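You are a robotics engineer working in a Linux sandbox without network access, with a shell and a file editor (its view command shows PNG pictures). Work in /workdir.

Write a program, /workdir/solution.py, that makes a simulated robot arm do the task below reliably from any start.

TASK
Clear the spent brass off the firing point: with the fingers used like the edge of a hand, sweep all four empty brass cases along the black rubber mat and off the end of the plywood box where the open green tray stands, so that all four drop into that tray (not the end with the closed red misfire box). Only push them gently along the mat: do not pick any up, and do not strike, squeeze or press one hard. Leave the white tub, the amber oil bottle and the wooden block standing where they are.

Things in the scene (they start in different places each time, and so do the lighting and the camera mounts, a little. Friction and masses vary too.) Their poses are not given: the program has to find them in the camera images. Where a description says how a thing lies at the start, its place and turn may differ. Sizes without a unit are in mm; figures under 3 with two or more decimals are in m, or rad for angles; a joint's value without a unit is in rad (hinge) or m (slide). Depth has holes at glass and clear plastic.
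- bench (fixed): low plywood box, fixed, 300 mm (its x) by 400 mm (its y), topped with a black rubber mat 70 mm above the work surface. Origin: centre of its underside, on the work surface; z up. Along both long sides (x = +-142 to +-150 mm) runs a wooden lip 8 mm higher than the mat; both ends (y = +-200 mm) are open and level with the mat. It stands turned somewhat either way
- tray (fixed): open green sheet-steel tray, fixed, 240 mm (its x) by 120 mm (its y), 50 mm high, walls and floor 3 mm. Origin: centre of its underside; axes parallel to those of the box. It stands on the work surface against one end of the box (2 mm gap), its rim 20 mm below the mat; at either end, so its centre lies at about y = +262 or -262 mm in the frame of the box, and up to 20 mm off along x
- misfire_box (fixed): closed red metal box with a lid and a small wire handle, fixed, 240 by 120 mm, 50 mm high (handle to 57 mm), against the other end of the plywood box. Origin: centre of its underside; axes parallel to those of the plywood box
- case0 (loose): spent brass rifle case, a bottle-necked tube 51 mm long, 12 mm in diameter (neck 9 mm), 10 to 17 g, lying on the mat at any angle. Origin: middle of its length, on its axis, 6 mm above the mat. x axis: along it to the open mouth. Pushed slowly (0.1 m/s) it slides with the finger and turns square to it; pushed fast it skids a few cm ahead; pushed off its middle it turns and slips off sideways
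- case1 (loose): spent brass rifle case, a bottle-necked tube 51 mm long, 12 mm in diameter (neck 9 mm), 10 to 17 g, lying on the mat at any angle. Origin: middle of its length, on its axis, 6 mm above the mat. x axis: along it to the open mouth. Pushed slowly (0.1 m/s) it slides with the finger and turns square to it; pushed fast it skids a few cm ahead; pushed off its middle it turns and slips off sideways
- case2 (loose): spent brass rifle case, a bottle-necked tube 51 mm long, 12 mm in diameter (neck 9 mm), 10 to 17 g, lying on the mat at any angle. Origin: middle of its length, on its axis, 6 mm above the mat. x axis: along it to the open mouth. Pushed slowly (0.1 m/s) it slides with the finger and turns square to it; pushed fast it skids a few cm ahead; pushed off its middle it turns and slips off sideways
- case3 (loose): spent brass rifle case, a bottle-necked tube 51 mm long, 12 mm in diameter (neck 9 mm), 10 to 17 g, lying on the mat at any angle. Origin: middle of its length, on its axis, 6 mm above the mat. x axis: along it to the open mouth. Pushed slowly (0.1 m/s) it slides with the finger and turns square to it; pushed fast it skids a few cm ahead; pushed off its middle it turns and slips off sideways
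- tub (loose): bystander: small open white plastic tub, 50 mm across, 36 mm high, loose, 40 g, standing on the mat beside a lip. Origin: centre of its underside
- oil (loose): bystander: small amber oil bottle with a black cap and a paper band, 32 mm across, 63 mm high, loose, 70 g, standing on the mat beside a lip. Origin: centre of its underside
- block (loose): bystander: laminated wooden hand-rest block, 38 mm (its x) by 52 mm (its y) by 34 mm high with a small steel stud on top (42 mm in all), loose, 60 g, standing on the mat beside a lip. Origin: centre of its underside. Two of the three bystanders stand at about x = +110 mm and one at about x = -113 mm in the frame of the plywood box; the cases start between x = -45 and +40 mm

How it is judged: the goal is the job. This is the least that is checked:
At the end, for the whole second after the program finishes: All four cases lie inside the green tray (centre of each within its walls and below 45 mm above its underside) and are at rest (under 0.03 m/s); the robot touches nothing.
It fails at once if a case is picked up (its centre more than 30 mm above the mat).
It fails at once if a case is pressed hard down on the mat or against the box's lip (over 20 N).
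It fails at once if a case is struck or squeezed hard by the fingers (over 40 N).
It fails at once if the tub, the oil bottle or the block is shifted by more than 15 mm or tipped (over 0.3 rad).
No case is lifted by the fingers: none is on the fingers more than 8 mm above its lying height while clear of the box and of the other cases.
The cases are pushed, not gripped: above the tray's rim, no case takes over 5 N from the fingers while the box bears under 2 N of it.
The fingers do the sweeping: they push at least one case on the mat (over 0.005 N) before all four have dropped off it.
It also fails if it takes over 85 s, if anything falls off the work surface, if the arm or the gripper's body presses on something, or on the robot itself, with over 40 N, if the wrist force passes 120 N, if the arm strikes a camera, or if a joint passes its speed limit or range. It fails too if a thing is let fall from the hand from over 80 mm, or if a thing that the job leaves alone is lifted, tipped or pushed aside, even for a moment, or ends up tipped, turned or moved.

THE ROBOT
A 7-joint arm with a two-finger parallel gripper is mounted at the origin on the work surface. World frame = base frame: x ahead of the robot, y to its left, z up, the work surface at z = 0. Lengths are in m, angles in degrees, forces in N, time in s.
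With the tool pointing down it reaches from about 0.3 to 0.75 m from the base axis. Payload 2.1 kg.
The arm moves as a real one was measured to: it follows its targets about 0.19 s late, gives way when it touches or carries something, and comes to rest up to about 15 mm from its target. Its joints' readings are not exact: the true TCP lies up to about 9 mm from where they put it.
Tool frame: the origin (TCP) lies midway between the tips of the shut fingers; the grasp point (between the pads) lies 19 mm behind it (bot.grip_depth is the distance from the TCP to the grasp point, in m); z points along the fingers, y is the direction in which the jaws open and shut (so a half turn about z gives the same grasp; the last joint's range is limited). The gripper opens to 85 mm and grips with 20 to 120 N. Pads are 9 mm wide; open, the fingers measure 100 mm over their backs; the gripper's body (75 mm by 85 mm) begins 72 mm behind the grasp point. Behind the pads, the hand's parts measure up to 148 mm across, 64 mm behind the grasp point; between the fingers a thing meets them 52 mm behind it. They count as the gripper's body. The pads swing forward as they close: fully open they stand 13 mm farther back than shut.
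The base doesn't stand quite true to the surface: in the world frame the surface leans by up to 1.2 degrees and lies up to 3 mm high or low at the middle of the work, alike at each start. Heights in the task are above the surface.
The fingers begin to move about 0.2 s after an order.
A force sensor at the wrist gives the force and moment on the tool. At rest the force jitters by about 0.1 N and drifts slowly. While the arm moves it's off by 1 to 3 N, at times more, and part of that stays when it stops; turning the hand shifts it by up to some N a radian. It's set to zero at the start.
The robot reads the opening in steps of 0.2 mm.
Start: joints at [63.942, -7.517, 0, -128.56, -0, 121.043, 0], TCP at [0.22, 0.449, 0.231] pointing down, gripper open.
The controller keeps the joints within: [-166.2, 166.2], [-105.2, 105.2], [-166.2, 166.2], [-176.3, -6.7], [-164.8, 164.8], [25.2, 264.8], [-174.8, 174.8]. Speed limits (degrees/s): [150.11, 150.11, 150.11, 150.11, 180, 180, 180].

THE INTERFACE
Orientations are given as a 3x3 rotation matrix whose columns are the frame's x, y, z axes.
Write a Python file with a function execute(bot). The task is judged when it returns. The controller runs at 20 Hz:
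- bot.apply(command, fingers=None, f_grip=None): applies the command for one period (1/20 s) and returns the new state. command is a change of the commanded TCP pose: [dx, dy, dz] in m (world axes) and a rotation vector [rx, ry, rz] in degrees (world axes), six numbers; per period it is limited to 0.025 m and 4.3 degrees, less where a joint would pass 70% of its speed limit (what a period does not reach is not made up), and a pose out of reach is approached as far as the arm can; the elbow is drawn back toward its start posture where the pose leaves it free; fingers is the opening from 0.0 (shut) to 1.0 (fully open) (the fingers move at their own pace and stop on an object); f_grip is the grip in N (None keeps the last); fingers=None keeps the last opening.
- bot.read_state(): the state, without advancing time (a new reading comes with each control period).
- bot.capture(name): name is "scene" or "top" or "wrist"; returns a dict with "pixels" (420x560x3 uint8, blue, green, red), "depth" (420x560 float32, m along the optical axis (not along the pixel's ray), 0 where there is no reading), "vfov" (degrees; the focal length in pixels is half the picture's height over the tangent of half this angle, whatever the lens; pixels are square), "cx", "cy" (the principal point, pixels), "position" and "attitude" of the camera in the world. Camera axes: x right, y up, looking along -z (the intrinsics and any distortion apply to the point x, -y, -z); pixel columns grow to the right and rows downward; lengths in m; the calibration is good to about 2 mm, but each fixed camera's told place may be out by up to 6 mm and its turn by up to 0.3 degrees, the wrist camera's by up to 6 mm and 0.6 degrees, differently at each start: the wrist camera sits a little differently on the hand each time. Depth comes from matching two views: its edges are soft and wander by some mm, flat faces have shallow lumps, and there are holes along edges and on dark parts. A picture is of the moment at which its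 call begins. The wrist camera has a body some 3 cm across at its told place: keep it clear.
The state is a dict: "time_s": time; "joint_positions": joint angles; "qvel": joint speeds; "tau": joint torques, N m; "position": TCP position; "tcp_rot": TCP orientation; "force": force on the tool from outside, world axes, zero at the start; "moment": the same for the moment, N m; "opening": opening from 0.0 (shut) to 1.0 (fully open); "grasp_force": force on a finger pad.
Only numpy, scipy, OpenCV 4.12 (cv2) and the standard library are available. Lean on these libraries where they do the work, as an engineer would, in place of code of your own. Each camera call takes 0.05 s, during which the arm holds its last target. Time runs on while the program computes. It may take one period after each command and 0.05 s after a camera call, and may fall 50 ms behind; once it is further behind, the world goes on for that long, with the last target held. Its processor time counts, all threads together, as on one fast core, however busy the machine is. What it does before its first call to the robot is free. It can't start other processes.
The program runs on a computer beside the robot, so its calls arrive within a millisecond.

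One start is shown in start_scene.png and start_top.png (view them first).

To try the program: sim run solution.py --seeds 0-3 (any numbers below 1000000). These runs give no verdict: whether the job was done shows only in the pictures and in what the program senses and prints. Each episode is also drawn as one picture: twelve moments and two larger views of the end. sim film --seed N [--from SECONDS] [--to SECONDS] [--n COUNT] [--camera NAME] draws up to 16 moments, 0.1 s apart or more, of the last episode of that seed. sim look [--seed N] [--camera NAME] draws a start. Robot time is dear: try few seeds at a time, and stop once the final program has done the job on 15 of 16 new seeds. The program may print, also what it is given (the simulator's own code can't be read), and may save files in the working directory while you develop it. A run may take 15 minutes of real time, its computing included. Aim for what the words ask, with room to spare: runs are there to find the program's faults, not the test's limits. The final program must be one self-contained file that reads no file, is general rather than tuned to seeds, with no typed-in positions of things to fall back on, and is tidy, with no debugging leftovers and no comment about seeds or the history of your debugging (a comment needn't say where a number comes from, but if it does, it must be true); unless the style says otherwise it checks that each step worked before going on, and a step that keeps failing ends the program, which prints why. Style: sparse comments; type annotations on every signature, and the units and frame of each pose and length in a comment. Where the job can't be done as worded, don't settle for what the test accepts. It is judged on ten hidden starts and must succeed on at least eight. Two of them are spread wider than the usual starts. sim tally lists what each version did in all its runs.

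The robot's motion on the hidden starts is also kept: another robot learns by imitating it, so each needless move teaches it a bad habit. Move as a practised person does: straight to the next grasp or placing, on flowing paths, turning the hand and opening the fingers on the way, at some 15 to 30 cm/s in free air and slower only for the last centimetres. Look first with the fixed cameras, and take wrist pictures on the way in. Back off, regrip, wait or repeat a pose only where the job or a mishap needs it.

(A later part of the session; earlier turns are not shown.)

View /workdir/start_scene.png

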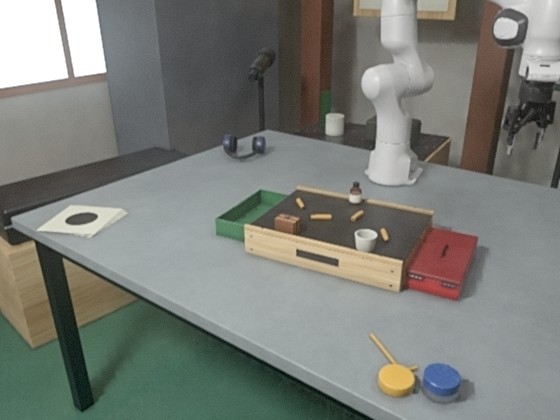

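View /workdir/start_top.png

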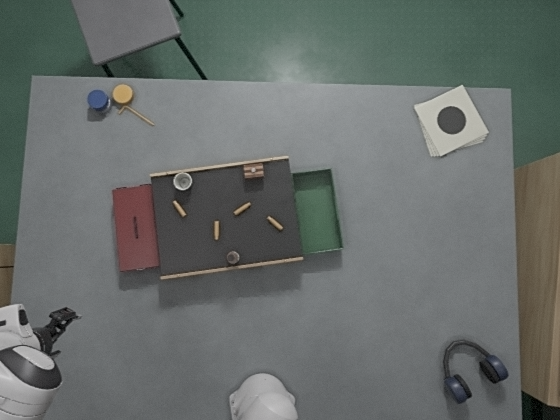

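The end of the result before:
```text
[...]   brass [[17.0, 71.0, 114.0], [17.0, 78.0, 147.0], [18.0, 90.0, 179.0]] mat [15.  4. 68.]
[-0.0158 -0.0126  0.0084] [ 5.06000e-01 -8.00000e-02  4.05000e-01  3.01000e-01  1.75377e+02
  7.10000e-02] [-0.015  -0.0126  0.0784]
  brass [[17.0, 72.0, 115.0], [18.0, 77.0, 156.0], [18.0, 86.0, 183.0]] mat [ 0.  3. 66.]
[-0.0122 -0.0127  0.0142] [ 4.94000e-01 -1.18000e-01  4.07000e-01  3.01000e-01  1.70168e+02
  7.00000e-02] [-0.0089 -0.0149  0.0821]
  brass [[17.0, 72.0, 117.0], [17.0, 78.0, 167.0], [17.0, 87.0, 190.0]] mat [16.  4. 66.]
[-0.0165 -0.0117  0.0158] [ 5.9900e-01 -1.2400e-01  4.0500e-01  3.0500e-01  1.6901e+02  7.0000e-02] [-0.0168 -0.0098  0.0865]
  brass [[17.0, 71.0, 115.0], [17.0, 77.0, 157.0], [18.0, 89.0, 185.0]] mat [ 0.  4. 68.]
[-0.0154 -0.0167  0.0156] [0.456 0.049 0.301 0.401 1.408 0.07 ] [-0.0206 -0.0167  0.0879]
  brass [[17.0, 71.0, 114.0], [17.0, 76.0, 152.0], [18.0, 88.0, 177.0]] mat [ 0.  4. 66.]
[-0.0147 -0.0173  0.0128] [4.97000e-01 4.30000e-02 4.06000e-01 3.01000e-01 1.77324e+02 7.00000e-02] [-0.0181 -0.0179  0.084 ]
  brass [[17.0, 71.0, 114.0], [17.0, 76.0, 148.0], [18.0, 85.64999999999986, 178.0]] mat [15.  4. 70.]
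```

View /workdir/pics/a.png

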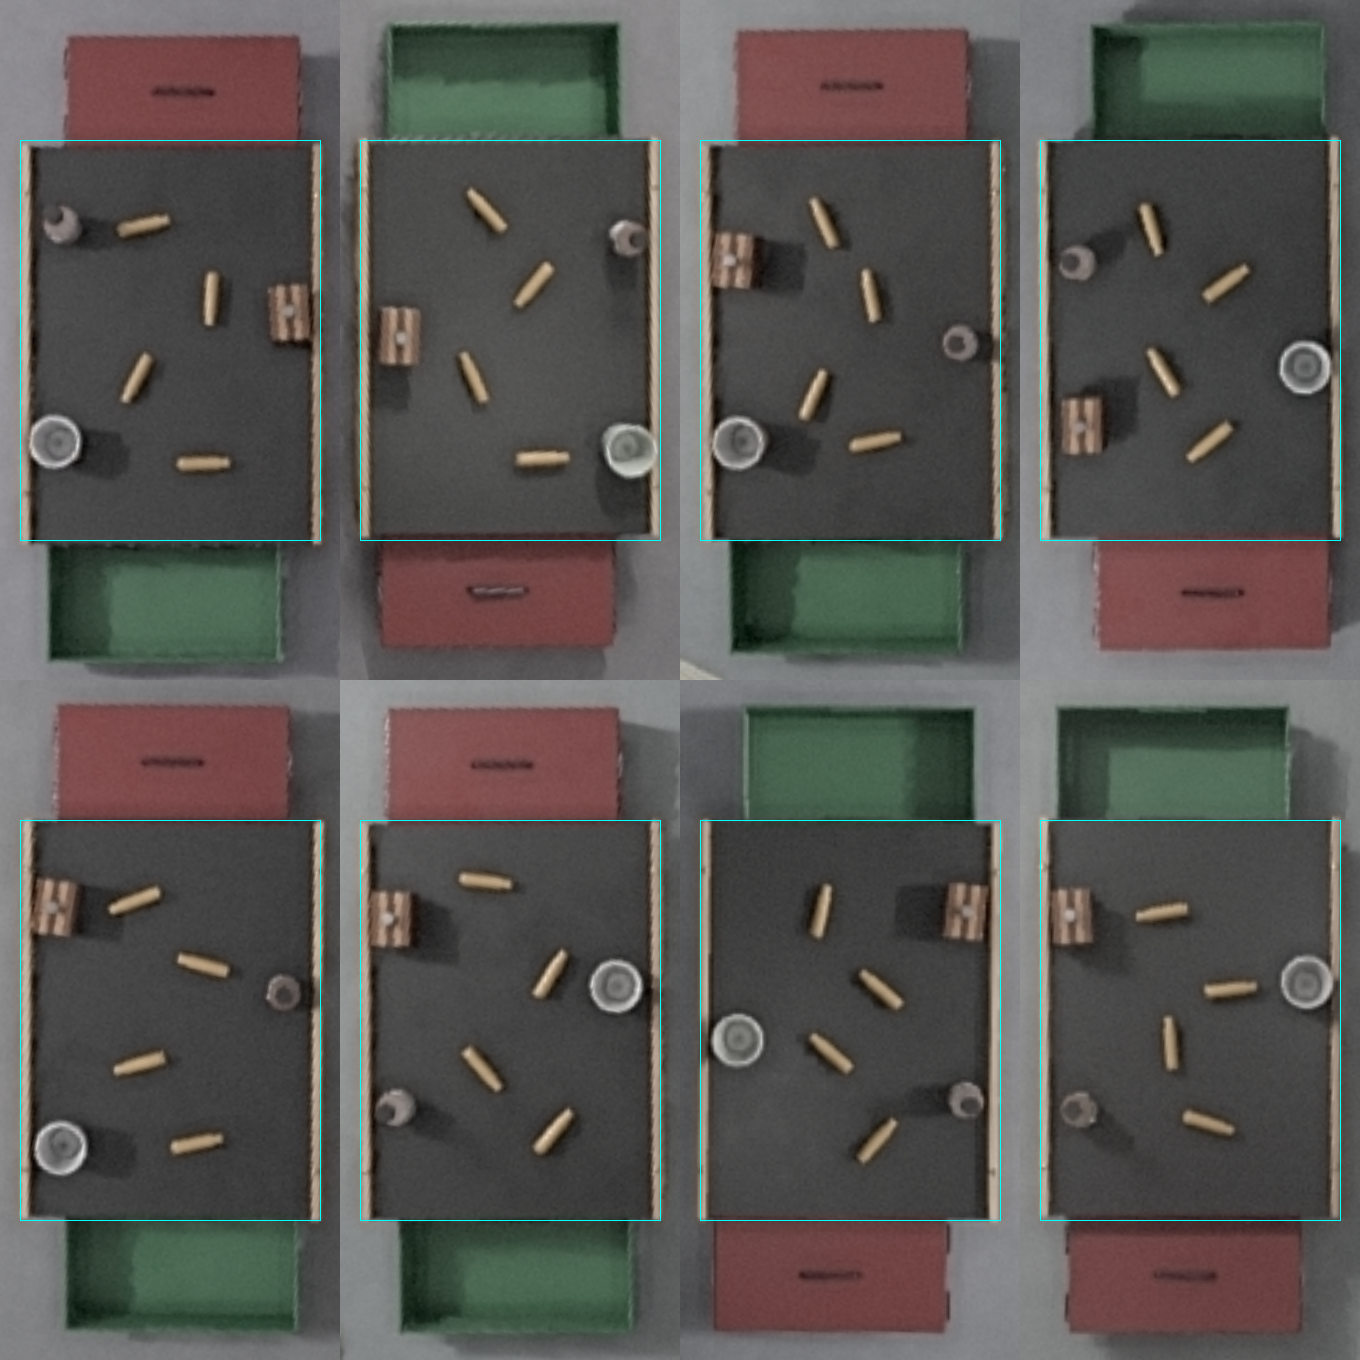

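```bash
cd /workdir; python3 - <<'E'
src=open('per.py').read().split('if __name__')[0]
src+='''
import pickle
def execute(bot):
    s=bot.read_state(); cp=s['position'].copy(); cR=Rotation.from_matrix(s['tcp_rot'])
    top=bot.capture('top'); o,R=find_box(top)
    im=rectify(top,o,R,0.006).astype(int)
    g=im[...,1]-im[...,2]
    if g[40:130,70:270].mean()>g[550:640,70:270].mean(): R=R@np.diag([-1,-1,1])
    im=rectify(top,o,R,0.006); hsv=cv2.cvtColor(im,cv2.COLOR_BGR2HSV)
    k=((hsv[...,1]>45)&(hsv[...,2]>100)&(hsv[...,0]>8)&(hsv[...,0]<35)).astype('u1'); k[:,:95]=0;k[:,245:]=0;k[:140]=0;k[540:]=0
    n,lab,st,ce=cv2.connectedComponentsWithStats(k)
    cs=sorted([ce[i]/1000-[.17,.34] for i in range(1,n) if st[i,4]>200],key=lambda c:-c[1]); print(cs)
    log=[];shots=[]
    def rot(a): return Rotation.from_matrix(R@Rotation.from_euler('z',a,degrees=True).as_matrix()@np.array([[0,-1,0],[-1,0,0],[0,0,-1.]]))
    def step(p,r,f=None):
        nonlocal cp,cR
        s=bot.apply(np.r_[p-cp,(r*cR.inv()).as_rotvec(degrees=True)],fingers=f); cp=p.copy();cR=r
        log.append(dict(s,cp=cp,cR=cR.as_matrix())); return s
    def go(q,a,T,f=None):
        p0=cp.copy();r0=cR;p1=o+R@q;w=(rot(a)*r0.inv()).as_rotvec();N=int(T*20)
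        for i in range(1,N+1):
            u=i/N;u=u*u*(3-2*u); step(p0+(p1-p0)*u,Rotation.from_rotvec(w*u)*r0,f)
    def hold(n):
        for i in range(n): step(cp,cR)
    def snap(*ns):
        for n in ns: shots.append((n,bot.read_state(),bot.capture(n)))
    c=cs[0]
    go([c[0],c[1]-.03,.07],0,3.2,0.2); snap('wrist'); hold(12); snap('wrist','scene','top')
    go([c[0],c[1]-.03,.02],0,.8); hold(10); snap('wrist','scene')
    f0=bot.read_state()['force']
    for i in range(60):
        s=step(cp-R[:,2]*.0007,cR)
        if (s['force']-f0)[2]>5: break
    hold(10); snap('wrist','scene')
    z=(R.T@(bot.read_state()['position']-o))[2]; print('touch',z,(R.T@(cp-o))[2])
    go([c[0],c[1]-.03,z+.003],0,.4); hold(10); snap('wrist')
    go([c[0],c[1]+.03,z+.003],0,1.);snap('wrist')
    go([c[0],.225,z+.003],0,1.);hold(10);snap('wrist','top')
    go([c[0],.2,z+.04],0,.5)
    c=cs[3]
    go([0,c[1]-.04,z+.04],0,1.6);snap('wrist');hold(10);snap('wrist','scene','top')
    go([0,.2,z+.04],0,4);hold(10)
    go([0,.2,z+.04],60,1.5);hold(10);snap('wrist','scene','top')
    pickle.dump(dict(log=log,shots=shots,o=o,R=R,cs=cs,top=top),open('data/e1.pkl','wb'))
'''
open('e1.py','w').write(src)
E
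sim run e1.py --seeds 0; ls pics; python3 -c "import matplotlib"
```

```text
seed 0: ran (23.9 s, 1.4 s of it while the program computed)
  peaks (forces smoothed over 0.04 s; joint_speed as a share of its limit): {'wrist_N': 7.39, 'joint_speed': 0.31}
  printed:
    [-0.016  -0.0119  0.0156] [ 5.99000e-01 -1.24000e-01  4.03000e-01  3.05000e-01  1.68648e+02
      7.00000e-02] [-0.0171 -0.0099  0.0867]
    [array([0.04107641, 0.11256645]), array([-0.02929085,  0.04857026]), array([ 0.03912521, -0.04426227]), array([-0.0255832 , -0.13902853])]
    touch -0.0038594752877084055 -0.00939999999999986
seed 0 drawn, picture: /workdir/pics/film_9_0.png
1 run
a.png
b.png
c.png
film_9_0.png
Traceback (most recent call last):
  File "<string>", line 1, in <module>
    import matplotlib
ModuleNotFoundError: No module named 'matplotlib'
```

```bash
cd /workdir; cat > an.py <<'E'
import pickle,numpy as np,cv2
from scipy.spatial.transform import Rotation as Ro
from per import *
np.set_printoptions(precision=1,suppress=True,linewidth=200)
d=pickle.load(open('data/e1.pkl','rb'));o,R=d['o'],d['R']
for s in d['log'][::3]:
    print('%.2f'%s['time_s'],R.T@(s['cp']-o)*1e3,R.T@(s['position']-s['cp'])*1e3,Ro.from_matrix(s['tcp_rot']@s['cR'].T).as_rotvec(degrees=True),s['force'],'%.2f'%s['opening'],'%.0f'%s['joint_positions'][6])
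W=[x for x in d['shots'] if x[0]=='wrist']
np.set_printoptions(precision=4)
ims=[]
for n,s,sh in W:
    P,ok=cloud(sh,2);L=(P-o)@R; m=ok&(abs(L[...,2])<.015)&(abs(L[...,0])<.13)&(abs(L[...,1])<.19)
    c=fit_plane(L[m],(.01,.004,.002)); t=R.T@(s['position']-o)
    print(s['time_s'],t,c,'mat at tcp',c@[t[0],t[1],1],m.mean(),np.std(L[m][:,2]-L[m][:,:2]@c[:2]-c[2]), s['tcp_rot'].T@(sh['position']-s['position']))
    ims.append(sh['pixels'])
ims=(ims+[ims[0]*0]*9)[:9]
cv2.imwrite('pics/a.png',np.vstack([np.hstack(ims[i:i+3]) for i in(0,3,6)]))
S=[cv2.resize(x[2]['pixels'][40:280,180:460],None,fx=2,fy=2,interpolation=cv2.INTER_CUBIC) for x in d['shots'] if x[0]=='scene'];T=[x[2]['pixels'] for x in d['shots'] if x[0]=='top']
dd=cv2.applyColorMap(np.clip((W[4][2]['depth']-.08)/.16*255,0,255).astype('u1'),2)
cv2.imwrite('pics/b.png',np.vstack([np.hstack(S[2:5]),np.hstack(T[1:3]+[dd])]))
E
python3 an.py
```

View /workdir/pics/a.png

View /workdir/pics/b.png

View /workdir/pics/film_9_0.png

```text
1.50 [ 486.8 -484.1  153. ] [ 0.3 -0.4  0.1] [ 0. -0. -0.] [-0.2  0.  -0.1] 1.00 -0
1.65 [ 482.1 -478.2  152.1] [ 5.  -6.3  0.9] [ 0.  -0.  -0.2] [-0.1  0.4  0.2] 1.00 -0
1.80 [ 472.2 -465.7  150.3] [ 12.8 -16.8   1.1] [-0.2  0.1 -0.7] [-0.7  0.8 -0.2] 0.76 -0
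1.95 [ 457.8 -447.3  147.6] [ 19.1 -26.9  -0.4] [-0.6  0.4 -1.3] [ 0.8  0.7 -0.6] 0.49 -1
2.10 [ 439.3 -423.9  144.2] [ 23.2 -34.4  -0.6] [-0.9  0.8 -1.7] [-0.5  0.7  0.5] 0.23 -4
2.25 [ 417.4 -395.9  140.1] [ 25.7 -40.2   0.9] [-1.1  1.  -2.1] [0.3 0.5 0.8] 0.20 -7
2.40 [ 392.5 -364.3  135.4] [ 27.7 -44.5   2.5] [-1.1  1.1 -2.3] [-0.2  0.3 -1. ] 0.20 -11
2.55 [ 365.2 -329.6  130.4] [ 29.3 -47.4   3.7] [-1.1  1.1 -2.5] [-0.6  0.4 -0.3] 0.20 -15
2.70 [ 336.1 -292.5  124.9] [ 30.8 -49.    4.5] [-1.1  1.1 -2.6] [-0.5  1.4 -1.3] 0.20 -20
2.85 [ 305.7 -253.9  119.3] [ 32.2 -49.6   5.1] [-1.   1.1 -2.8] [ 0.1 -0.9  0.8] 0.20 -26
3.00 [ 274.5 -214.3  113.5] [ 33.8 -49.4   5.7] [-0.7  1.1 -2.8] [-1.6 -2.   0.7] 0.20 -33
3.15 [ 243.2 -174.4  107.6] [ 35.6 -48.9   6.4] [-0.4  1.  -2.8] [ 0.1  0.5 -0.8] 0.20 -40
3.30 [ 212.2 -135.1  101.9] [ 39.1 -48.2   8.1] [ 0.3  0.8 -2.8] [-0.2 -0.7  0.1] 0.20 -47
3.45 [182.2 -96.9  96.3] [ 44.1 -47.2   7.8] [ 1.   0.5 -2.7] [-1.6 -0.1  1.2] 0.20 -54
3.60 [153.6 -60.5  91. ] [ 45.4 -44.4   8.1] [ 1.   0.1 -2.4] [-2.1  0.5 -1.5] 0.20 -62
3.75 [127.1 -26.8  86. ] [ 44.6 -40.4   8.7] [ 0.7 -0.2 -2.1] [-1.2 -0.1 -0.2] 0.20 -69
3.90 [103.1   3.7  81.5] [ 43.  -37.6   9.1] [ 0.7 -0.2 -2. ] [-0.9 -0.8 -1.3] 0.20 -77
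4.05 [82.2 30.2 77.7] [ 39.9 -33.9   8.8] [ 0.7 -0.2 -1.9] [-1.1 -0.3  0.5] 0.20 -84
4.20 [65.1 52.1 74.5] [ 34.8 -28.3   7.9] [ 0.5 -0.3 -1.8] [-0.5 -1.1  1. ] 0.20 -90
4.35 [52.1 68.5 72.1] [ 27.8 -20.2   6.1] [ 0.1 -0.4 -1.6] [-1.3 -1.  -0.8] 0.20 -95
4.50 [43.9 78.9 70.5] [ 19.6 -11.9   3.5] [-0.3 -0.6 -1.3] [-1.4 -0.1 -0.5] 0.20 -99
4.65 [41.1 82.6 70. ] [11.  -3.3  0.3] [-0.7 -0.6 -1. ] [-1.  -0.2 -0.4] 0.20 -101
4.85 [41.1 82.6 70. ] [ 4.2  2.7 -2.6] [-0.9 -0.3 -0.8] [-1.6 -0.5 -0.4] 0.20 -101
5.00 [41.1 82.6 70. ] [ 2.6  1.2 -3. ] [-0.7 -0.4 -0.7] [-1.7  0.1  0.1] 0.20 -101
5.15 [41.1 82.6 70. ] [ 1.6 -0.3 -3.3] [-0.5 -0.4 -0.6] [-2.4  0.1 -0.4] 0.20 -101
5.30 [41.1 82.6 70. ] [ 1.1 -1.1 -3.8] [-0.2 -0.5 -0.6] [-1.6  0.1 -0.1] 0.20 -101
5.60 [41.1 82.6 65.4] [ 0.6 -1.7  0.1] [ 0.1 -0.6 -0.6] [-2.  -0.1  0.2] 0.20 -101
5.75 [41.1 82.6 54.2] [ 0.8 -2.8 10.1] [ 0.4 -0.5 -0.6] [-1.6 -0.1  0.6] 0.20 -101
5.90 [41.1 82.6 40.3] [ 2.5 -3.3 18.2] [ 0.6 -0.  -0.6] [-1.8 -0.6  1.2] 0.20 -101
6.05 [41.1 82.6 27.8] [ 2.7 -2.6 19.2] [ 0.6  0.4 -0.6] [-1.7  0.1  0.7] 0.20 -101
6.20 [41.1 82.6 20.6] [ 2.7 -1.9 12.2] [ 0.4  0.6 -0.6] [-2.   0.1  0.3] 0.20 -101
6.35 [41.1 82.6 20. ] [ 2.7 -1.8  1.9] [ 0.4  0.8 -0.6] [-2.1  0.1  0.1] 0.20 -101
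6.50 [41.1 82.6 20. ] [ 2.4 -2.2 -1.6] [ 0.5  0.8 -0.6] [-2.   0.3 -0.2] 0.20 -101
6.65 [41.1 82.6 20. ] [ 1.9 -2.7 -2.1] [ 0.7  0.7 -0.6] [-1.8  0.1 -0. ] 0.20 -101
6.90 [41.1 82.6 19.3] [ 1.7 -2.9 -2.2] [ 0.9  0.6 -0.5] [-2.1  0.1  0.6] 0.20 -101
7.05 [41.1 82.6 17.2] [ 1.6 -2.9 -0.3] [ 0.9  0.6 -0.4] [-1.8  0.   0.4] 0.20 -101
7.20 [41.1 82.6 15.1] [ 1.3 -3.1  1.5] [ 0.9  0.5 -0.3] [-2.   0.4  0.2] 0.20 -101
7.35 [41.1 82.6 13. ] [ 1.1 -3.1  3.1] [ 1.   0.5 -0.2] [-1.6  0.4  0.6] 0.20 -101
7.50 [41.1 82.6 10.9] [ 1.2 -3.   4. ] [ 1.   0.5 -0.1] [-1.9  0.1  0.4] 0.20 -101
7.65 [41.1 82.6  8.8] [ 1.4 -3.   4. ] [1.  0.5 0. ] [-2.1  0.   0.2] 0.20 -101
7.80 [41.1 82.6  6.7] [ 1.5 -2.9  3.8] [1.  0.5 0.1] [-1.6  0.6  0.2] 0.20 -101
7.95 [41.1 82.6  4.6] [ 1.5 -2.9  3.7] [1.1 0.5 0.2] [-1.9  0.4  0.3] 0.20 -101
8.10 [41.1 82.6  2.5] [ 1.5 -2.8  3.7] [1.1 0.5 0.3] [-1.7  0.5  0.5] 0.20 -101
8.25 [41.1 82.6  0.4] [ 1.5 -2.8  3.7] [1.1 0.5 0.4] [-1.8 -0.1  0.4] 0.20 -101
8.40 [41.1 82.6 -1.7] [ 1.5 -2.7  3.7] [1.1 0.5 0.4] [-1.9 -0.1  0.5] 0.20 -101
8.55 [41.1 82.6 -3.8] [ 1.5 -2.7  3.7] [1.1 0.5 0.4] [-1.9  0.1  0.1] 0.20 -101
8.70 [41.1 82.6 -5.9] [ 1.5 -2.7  3.7] [1.1 0.5 0.4] [-1.9 -0.1  0.3] 0.20 -101
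8.85 [41.1 82.6 -8. ] [ 1.3 -2.7  4.3] [1.1 0.4 0.4] [-4.2  1.1  3.9] 0.20 -101
9.00 [41.1 82.6 -9.4] [ 1.4 -2.7  5.6] [1.1 0.5 0.4] [-4.3  1.1  6.9] 0.20 -101
9.15 [41.1 82.6 -9.4] [ 1.4 -2.7  5.6] [1.1 0.5 0.4] [-4.1  1.   7.3] 0.20 -101
9.30 [41.1 82.6 -9.4] [ 1.4 -2.7  5.6] [1.1 0.5 0.4] [-4.1  1.   7.2] 0.20 -101
9.45 [41.1 82.6 -9.4] [ 1.4 -2.7  5.5] [1.1 0.5 0.4] [-4.1  1.1  7.2] 0.20 -100
9.70 [41.1 82.6 -6.7] [ 1.4 -2.7  2.9] [1.1 0.5 0.4] [-4.1  0.9  6.9] 0.20 -100
9.85 [41.1 82.6 -2.2] [ 1.4 -2.7 -1.6] [1.1 0.5 0.4] [-3.7  0.9  4.8] 0.20 -100
10.00 [41.1 82.6 -0.9] [ 1.4 -2.7 -2.8] [1.  0.5 0.4] [-3.4  0.7  2.9] 0.20 -100
10.15 [41.1 82.6 -0.9] [ 1.4 -2.7 -2.8] [1.  0.5 0.4] [-3.4  0.7  2.8] 0.20 -100
10.30 [41.1 82.6 -0.9] [ 1.4 -2.7 -2.8] [1.  0.5 0.4] [-3.4  0.6  2.9] 0.20 -100
10.45 [41.1 82.6 -0.9] [ 1.4 -2.7 -2.8] [1.  0.5 0.4] [-3.3  0.7  2.7] 0.20 -100
10.65 [41.1 86.2 -0.9] [ 1.4 -6.4 -2.9] [1.  0.5 0.4] [-3.1  1.   3. ] 0.20 -100
10.80 [41.1 95.5 -0.9] [  1.4 -15.4  -2.9] [1.1 0.5 0.3] [-2.2  2.4  2.5] 0.20 -100
10.95 [ 41.1 108.1  -0.9] [  2.  -22.7  -2.8] [ 1.1  0.4 -0.1] [-0.8  0.9  0.8] 0.20 -100
11.10 [ 41.1 121.4  -0.9] [  3.7 -22.9  -2.7] [ 0.9  0.4 -0.9] [-1.6 -0.5 -0.2] 0.20 -100
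11.25 [ 41.1 133.2  -0.9] [  5.2 -19.6  -1.8] [ 0.8  0.3 -1.2] [-1.7  0.5  0.3] 0.20 -101
11.40 [ 41.1 140.9  -0.9] [  5.6 -14.6  -0.4] [ 0.8  0.1 -1.2] [-1.8 -0.4 -0. ] 0.20 -103
11.60 [ 41.1 143.2  -0.9] [ 5.3 -6.5  0.1] [ 0.7 -0.1 -1.3] [-2.1 -0.1  0.3] 0.20 -103
11.75 [ 41.1 151.1  -0.9] [  5.  -12.5  -0.3] [ 0.7 -0.1 -1.2] [-1.5 -0.1  0.3] 0.20 -104
11.90 [ 41.1 165.8  -0.9] [  4.4 -23.1  -0.4] [ 0.7 -0.2 -1.1] [-1.1  0.5  0. ] 0.20 -104
12.05 [ 41.1 183.8  -0.9] [  3.8 -28.9  -0.1] [ 0.6 -0.4 -1.1] [-1.7  1.  -0.7] 0.20 -105
12.20 [ 41.1 201.8  -0.9] [  3.4 -28.4   0. ] [ 0.4 -0.6 -1.1] [-1.4 -0.5  1.1] 0.20 -107
12.35 [ 41.1 216.4  -0.9] [  3.2 -23.1  -0.2] [ 0.2 -0.8 -1.1] [-1.1  0.7 -0.4] 0.20 -109
12.50 [ 41.1 224.4  -0.9] [  3.4 -14.6  -0.6] [ 0.1 -0.8 -1.1] [-2.   0.7 -0.1] 0.20 -110
12.65 [ 41.1 225.   -0.9] [ 3.  -5.1 -1. ] [ 0.  -0.7 -1.2] [-1.8 -0.1  0.4] 0.20 -111
12.80 [ 41.1 225.   -0.9] [ 2.3 -2.6 -1.5] [ 0.  -0.7 -1.1] [-1.7  0.4  0.2] 0.20 -111
12.95 [ 41.1 225.   -0.9] [ 1.9 -2.8 -1.6] [ 0.1 -0.7 -1.1] [-1.8  0.2  0.1] 0.20 -111
13.20 [ 41.1 224.3   0.2] [ 1.5 -2.9 -2.6] [ 0.1 -0.7 -1. ] [-1.6  0.3  0.3] 0.20 -111
13.35 [ 41.1 216.2  12.2] [  1.1   4.4 -14.3] [ 0.1 -0.7 -1. ] [-1.7 -0.1  0.1] 0.20 -111
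13.50 [ 41.1 205.4  28.1] [ -1.2  10.9 -26.8] [ 0.4 -0.6 -0.6] [-2.2  0.2 -0.8] 0.20 -111
13.65 [ 41.1 200.   36.1] [ -3.9   7.7 -23.4] [ 0.7 -0.7  0.1] [-2.3  0.1 -0.5] 0.20 -111
13.80 [ 40.1 190.6  36.1] [-4.6  9.8 -9.9] [ 0.7 -0.9  0.4] [-2.5 -0.7  1.4] 0.20 -111
13.95 [ 37.3 165.   36.1] [-3.7 28.4 -3.9] [ 0.7 -1.   0.3] [-3.3 -0.8  1. ] 0.20 -110
14.10 [ 33.2 126.9  36.1] [-3.2 46.9 -4.8] [ 0.9 -0.8  0.3] [-2.8 -0.3  1.8] 0.20 -108
14.25 [28.1 80.1 36.1] [-2.7 56.5 -6.9] [ 1.2 -0.4  0.4] [-1.7 -1.2 -0.4] 0.20 -104
14.40 [22.5 28.2 36.1] [-2.1 59.2 -7. ] [ 1.4 -0.1  0.5] [-1.2 -1.8 -0.4] 0.20 -99
14.55 [ 16.7 -24.9  36.1] [-0.9 58.2 -5.9] [ 1.4 -0.1  0.6] [-0.5  0.2 -0. ] 0.20 -94
14.70 [ 11.2 -75.5  36.1] [ 3.6 54.3 -4.7] [ 1.4 -0.1  0.7] [-1.6  0.6 -0.8] 0.20 -88
14.85 [   6.4 -119.8   36.1] [ 9.2 47.5 -2.1] [ 1.3 -0.3  0.8] [-3.2  0.8 -0.7] 0.20 -83
15.00 [   2.7 -154.2   36.1] [10.9 36.9  0.6] [ 1.2 -0.7  0.8] [-2.6  0.  -0.2] 0.20 -79
15.15 [   0.5 -174.8   36.1] [10.5 22.2  1. ] [ 1.2 -0.7  0.8] [-2.9  2.   0.2] 0.20 -75
15.35 [  -0.  -179.    36.1] [ 7.3 -0.9 -0.7] [ 1.2 -0.6  0.7] [-1.5  0.7 -0.3] 0.20 -73
15.50 [  -0.  -179.    36.1] [ 5.1 -4.9 -2. ] [ 1.3 -0.6  0.6] [-1.7  0.2  0.3] 0.20 -72
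15.65 [  -0.  -179.    36.1] [ 3.5 -2.6 -2.3] [ 1.2 -0.5  0.4] [-1.3 -0.5  0. ] 0.20 -72
15.80 [  -0.  -179.    36.1] [ 2.7 -0.8 -2. ] [ 1.1 -0.5  0.3] [-1.8  0.3  0.2] 0.20 -72
16.10 [  -0.  -177.5   36.1] [ 2.6 -2.3 -2. ] [ 1.  -0.6  0.3] [-1.6  0.4  0.3] 0.20 -72
16.25 [  -0.  -173.    36.1] [ 2.3 -5.7 -2.2] [ 0.8 -0.5  0.2] [-1.7  0.1  0.1] 0.20 -72
16.40 [  -0.  -165.7   36.1] [ 1.3 -9.2 -2.4] [ 0.7 -0.5 -0. ] [-2.6 -0.1  0.4] 0.20 -72
16.55 [  -0.  -156.    36.1] [ -0.4 -12.5  -2.6] [ 0.5 -0.5 -0.5] [-2.2  0.6 -0. ] 0.20 -72
16.70 [  -0.  -144.    36.1] [ -2.6 -16.   -3. ] [ 0.2 -0.5 -0.8] [-2.2  0.8 -0.1] 0.20 -73
16.85 [  -0.  -130.1   36.1] [ -5.  -19.2  -3.4] [-0.1 -0.5 -0.8] [-1.4  0.2  0.5] 0.20 -74
17.00 [  -0.  -114.4   36.1] [ -6.8 -20.9  -4.8] [-0.4 -0.3 -0.7] [-1.8  0.2  0.1] 0.20 -75
17.15 [ -0.  -97.2  36.1] [ -7.8 -21.5  -6.5] [-0.6 -0.1 -0.7] [-2.1  1.   0.8] 0.20 -77
17.30 [ -0.  -78.6  36.1] [ -8.  -21.8  -7. ] [-0.7  0.1 -0.7] [-2.8  0.5 -0.1] 0.20 -78
17.45 [  0.  -59.1  36.1] [ -7.6 -22.4  -6.6] [-0.8  0.3 -0.7] [-2.   0.3 -0.9] 0.20 -80
17.60 [ -0.  -38.8  36.1] [ -6.9 -23.   -6. ] [-0.8  0.4 -0.7] [-1.8  0.9 -1.2] 0.20 -82
17.75 [ -0.  -17.8  36.1] [ -6.2 -23.3  -5.7] [-0.8  0.6 -0.7] [-2.   0.1 -0.3] 0.20 -84
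17.90 [-0.   3.4 36.1] [ -5.5 -23.3  -5.6] [-0.8  0.7 -0.7] [-1.5  1.2 -0.3] 0.20 -86
18.05 [-0.  24.7 36.1] [ -5.  -23.2  -5.5] [-0.8  0.8 -0.7] [-2.3  0.1  0.3] 0.20 -88
18.20 [-0.  45.8 36.1] [ -4.5 -22.8  -5.5] [-0.7  0.8 -0.7] [-2.3 -1.  -1. ] 0.20 -90
18.35 [ 0.  66.6 36.1] [ -3.2 -22.3  -5.7] [-0.7  0.8 -0.7] [-1.2  0.2  0.8] 0.20 -92
18.50 [ 0.  86.7 36.1] [ -1.3 -21.6  -6. ] [-0.7  0.9 -0.7] [-2.2 -0.2 -0.4] 0.20 -94
18.65 [  0.  105.9  36.1] [  1.2 -20.9  -6.2] [-0.6  0.9 -0.7] [-2.2  0.7 -1. ] 0.20 -96
18.80 [  0.  124.   36.1] [  3.3 -20.1  -5.7] [-0.6  0.9 -0.7] [-1.9  1.3  0.4] 0.20 -98
18.95 [ -0.  140.8  36.1] [  4.4 -19.   -3.9] [-0.6  0.6 -0.7] [-1.7  0.9 -0.5] 0.20 -100
19.10 [ -0.  155.9  36.1] [  5.1 -17.5  -1.7] [-0.7  0.4 -0.7] [-2.  -0.2  0.2] 0.20 -101
19.25 [  0.  169.2  36.1] [  5.3 -15.7  -0.5] [-0.8  0.1 -0.7] [-3.2  0.1  0.3] 0.20 -103
19.40 [  0.  180.5  36.1] [  4.9 -13.4  -0.6] [-0.9 -0.  -0.7] [-1.9 -0.4 -1.1] 0.20 -104
19.55 [ -0.  189.4  36.1] [  4.3 -10.8  -1.3] [-0.9 -0.1 -0.7] [-1.8 -0.1 -0.6] 0.20 -105
19.70 [ -0.  195.7  36.1] [ 4.1 -7.7 -1.6] [-0.9 -0.1 -0.7] [-1.7 -0.1 -0.6] 0.20 -106
19.85 [  0.  199.3  36.1] [ 3.9 -4.3 -1.7] [-1.  -0.1 -0.7] [-2.2 -0.3 -0.5] 0.20 -107
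20.00 [ -0.  200.   36.1] [ 3.6 -0.6 -1.7] [-1.  -0.1 -0.7] [-1.6  0.1 -0.1] 0.20 -107
20.15 [ -0.  200.   36.1] [ 3.4  1.  -1.8] [-1.  -0.1 -0.7] [-1.6 -0.1  0.1] 0.20 -107
20.30 [ -0.  200.   36.1] [ 3.2  0.9 -1.8] [-1.  -0.1 -0.7] [-1.8  0.3  0.2] 0.20 -107
20.45 [ -0.  200.   36.1] [ 3.   0.6 -1.8] [-0.9 -0.1 -0.6] [-1.8  0.4  0. ] 0.20 -107
20.60 [ -0.  200.   36.1] [ 2.9  0.2 -1.8] [-0.9 -0.2 -2.3] [-1.4  0.1 -0. ] 0.20 -107
20.75 [ -0.  200.   36.1] [ 2.7 -0.4 -1.9] [-0.8 -0.3 -5.5] [-2.4  0.1 -0.4] 0.20 -108
20.90 [ -0.  200.   36.1] [ 2.3 -1.6 -1.9] [-0.6 -0.4 -8.5] [-2.4  0.  -0.6] 0.20 -112
21.05 [ -0.  200.   36.1] [ 1.9 -2.9 -2. ] [ -0.3  -0.6 -10.8] [-3.6 -0.1  0.2] 0.20 -118
21.20 [ -0.  200.   36.1] [ 1.6 -4.1 -2. ] [  0.   -0.7 -12.2] [-3.7 -0.6  0.9] 0.20 -125
21.35 [ -0.  200.   36.1] [ 1.7 -4.3 -2. ] [  0.1  -0.7 -12.6] [-5.  -0.9  0.5] 0.20 -133
21.50 [ -0.  200.   36.1] [ 1.7 -4.3 -2. ] [  0.1  -0.7 -12.1] [-6.1 -1.3 -0.4] 0.20 -142
21.65 [ -0.  200.   36.1] [ 1.8 -4.3 -2. ] [  0.1  -0.7 -10.6] [-6.8 -1.   0.2] 0.20 -150
21.80 [ -0.  200.   36.1] [ 1.9 -4.3 -2. ] [ 0.2 -0.6 -8.1] [-7.1 -2.5  0.3] 0.20 -156
21.95 [ -0.  200.   36.1] [ 1.9 -4.2 -2. ] [ 0.2 -0.6 -4.7] [-7.5 -3.   0.4] 0.20 -161
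22.10 [ -0.  200.   36.1] [ 2.  -4.2 -2. ] [ 0.3 -0.6 -2.2] [-7.8 -3.8  0.7] 0.20 -164
22.25 [ -0.  200.   36.1] [ 1.9 -4.2 -2. ] [ 0.3 -0.5 -1.5] [-8.  -3.8  0.1] 0.20 -165
22.40 [ -0.  200.   36.1] [ 1.9 -4.3 -2. ] [ 0.3 -0.5 -1.3] [-7.9 -3.6  0.2] 0.20 -165
4.65 [0.0521 0.0793 0.0703] [-0.0183  0.0055 -0.0005] mat at tcp -0.001008603306165479 0.35717687074829935 0.0018994012753517058 [-0.0745  0.0084 -0.1714]
5.3 [0.0422 0.0815 0.0662] [-0.0185  0.0056 -0.0007] mat at tcp -0.0010572258745832758 0.35892857142857143 0.001927098993764818 [-0.0745  0.0084 -0.1714]
6.75 [0.0429 0.0797 0.0176] [-0.0186  0.0053 -0.001 ] mat at tcp -0.0013861544967345575 0.49702380952380953 0.0020228420487855814 [-0.0745  0.0085 -0.1714]
9.45 [ 0.0425  0.0798 -0.0039] [-0.0183  0.0049 -0.0014] mat at tcp -0.0018145040490633218 0.5670918367346939 0.002100933323843225 [-0.0745  0.0084 -0.1714]
10.45 [ 0.0425  0.0798 -0.0037] [-0.0186  0.0048 -0.0014] mat at tcp -0.0017674889113317694 0.567108843537415 0.002110588895085122 [-0.0745  0.0084 -0.1714]
11.5 [ 0.0466  0.1326 -0.0008] [-0.0178  0.0054 -0.0016] mat at tcp -0.0016742252195682185 0.32195578231292515 0.0022236279895341163 [-0.0745  0.0084 -0.1714]
13.05 [ 0.0428  0.2219 -0.0024] [-0.0159  0.0064 -0.0022] mat at tcp -0.0014801603528378526 0.05880952380952381 0.0016245838748214832 [-0.0745  0.0085 -0.1714]
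15.25 [ 0.009  -0.1694  0.0365] [-0.0206  0.0012 -0.0016] mat at tcp -0.001976849844969733 0.43142857142857144 0.0023096054859849673 [-0.0745  0.0085 -0.1714]
15.8 [ 0.0027 -0.1798  0.0341] [-0.0206  0.0012 -0.0017] mat at tcp -0.0019709519964677775 0.4197448979591837 0.001975297403675405 [-0.0745  0.0085 -0.1714]
22.45 [0.0019 0.1957 0.0341] [-0.0104  0.0023 -0.002 ] mat at tcp -0.0015337165069329458 0.26134353741496597 0.001990126552299103 [-0.0745  0.0085 -0.1714]
```

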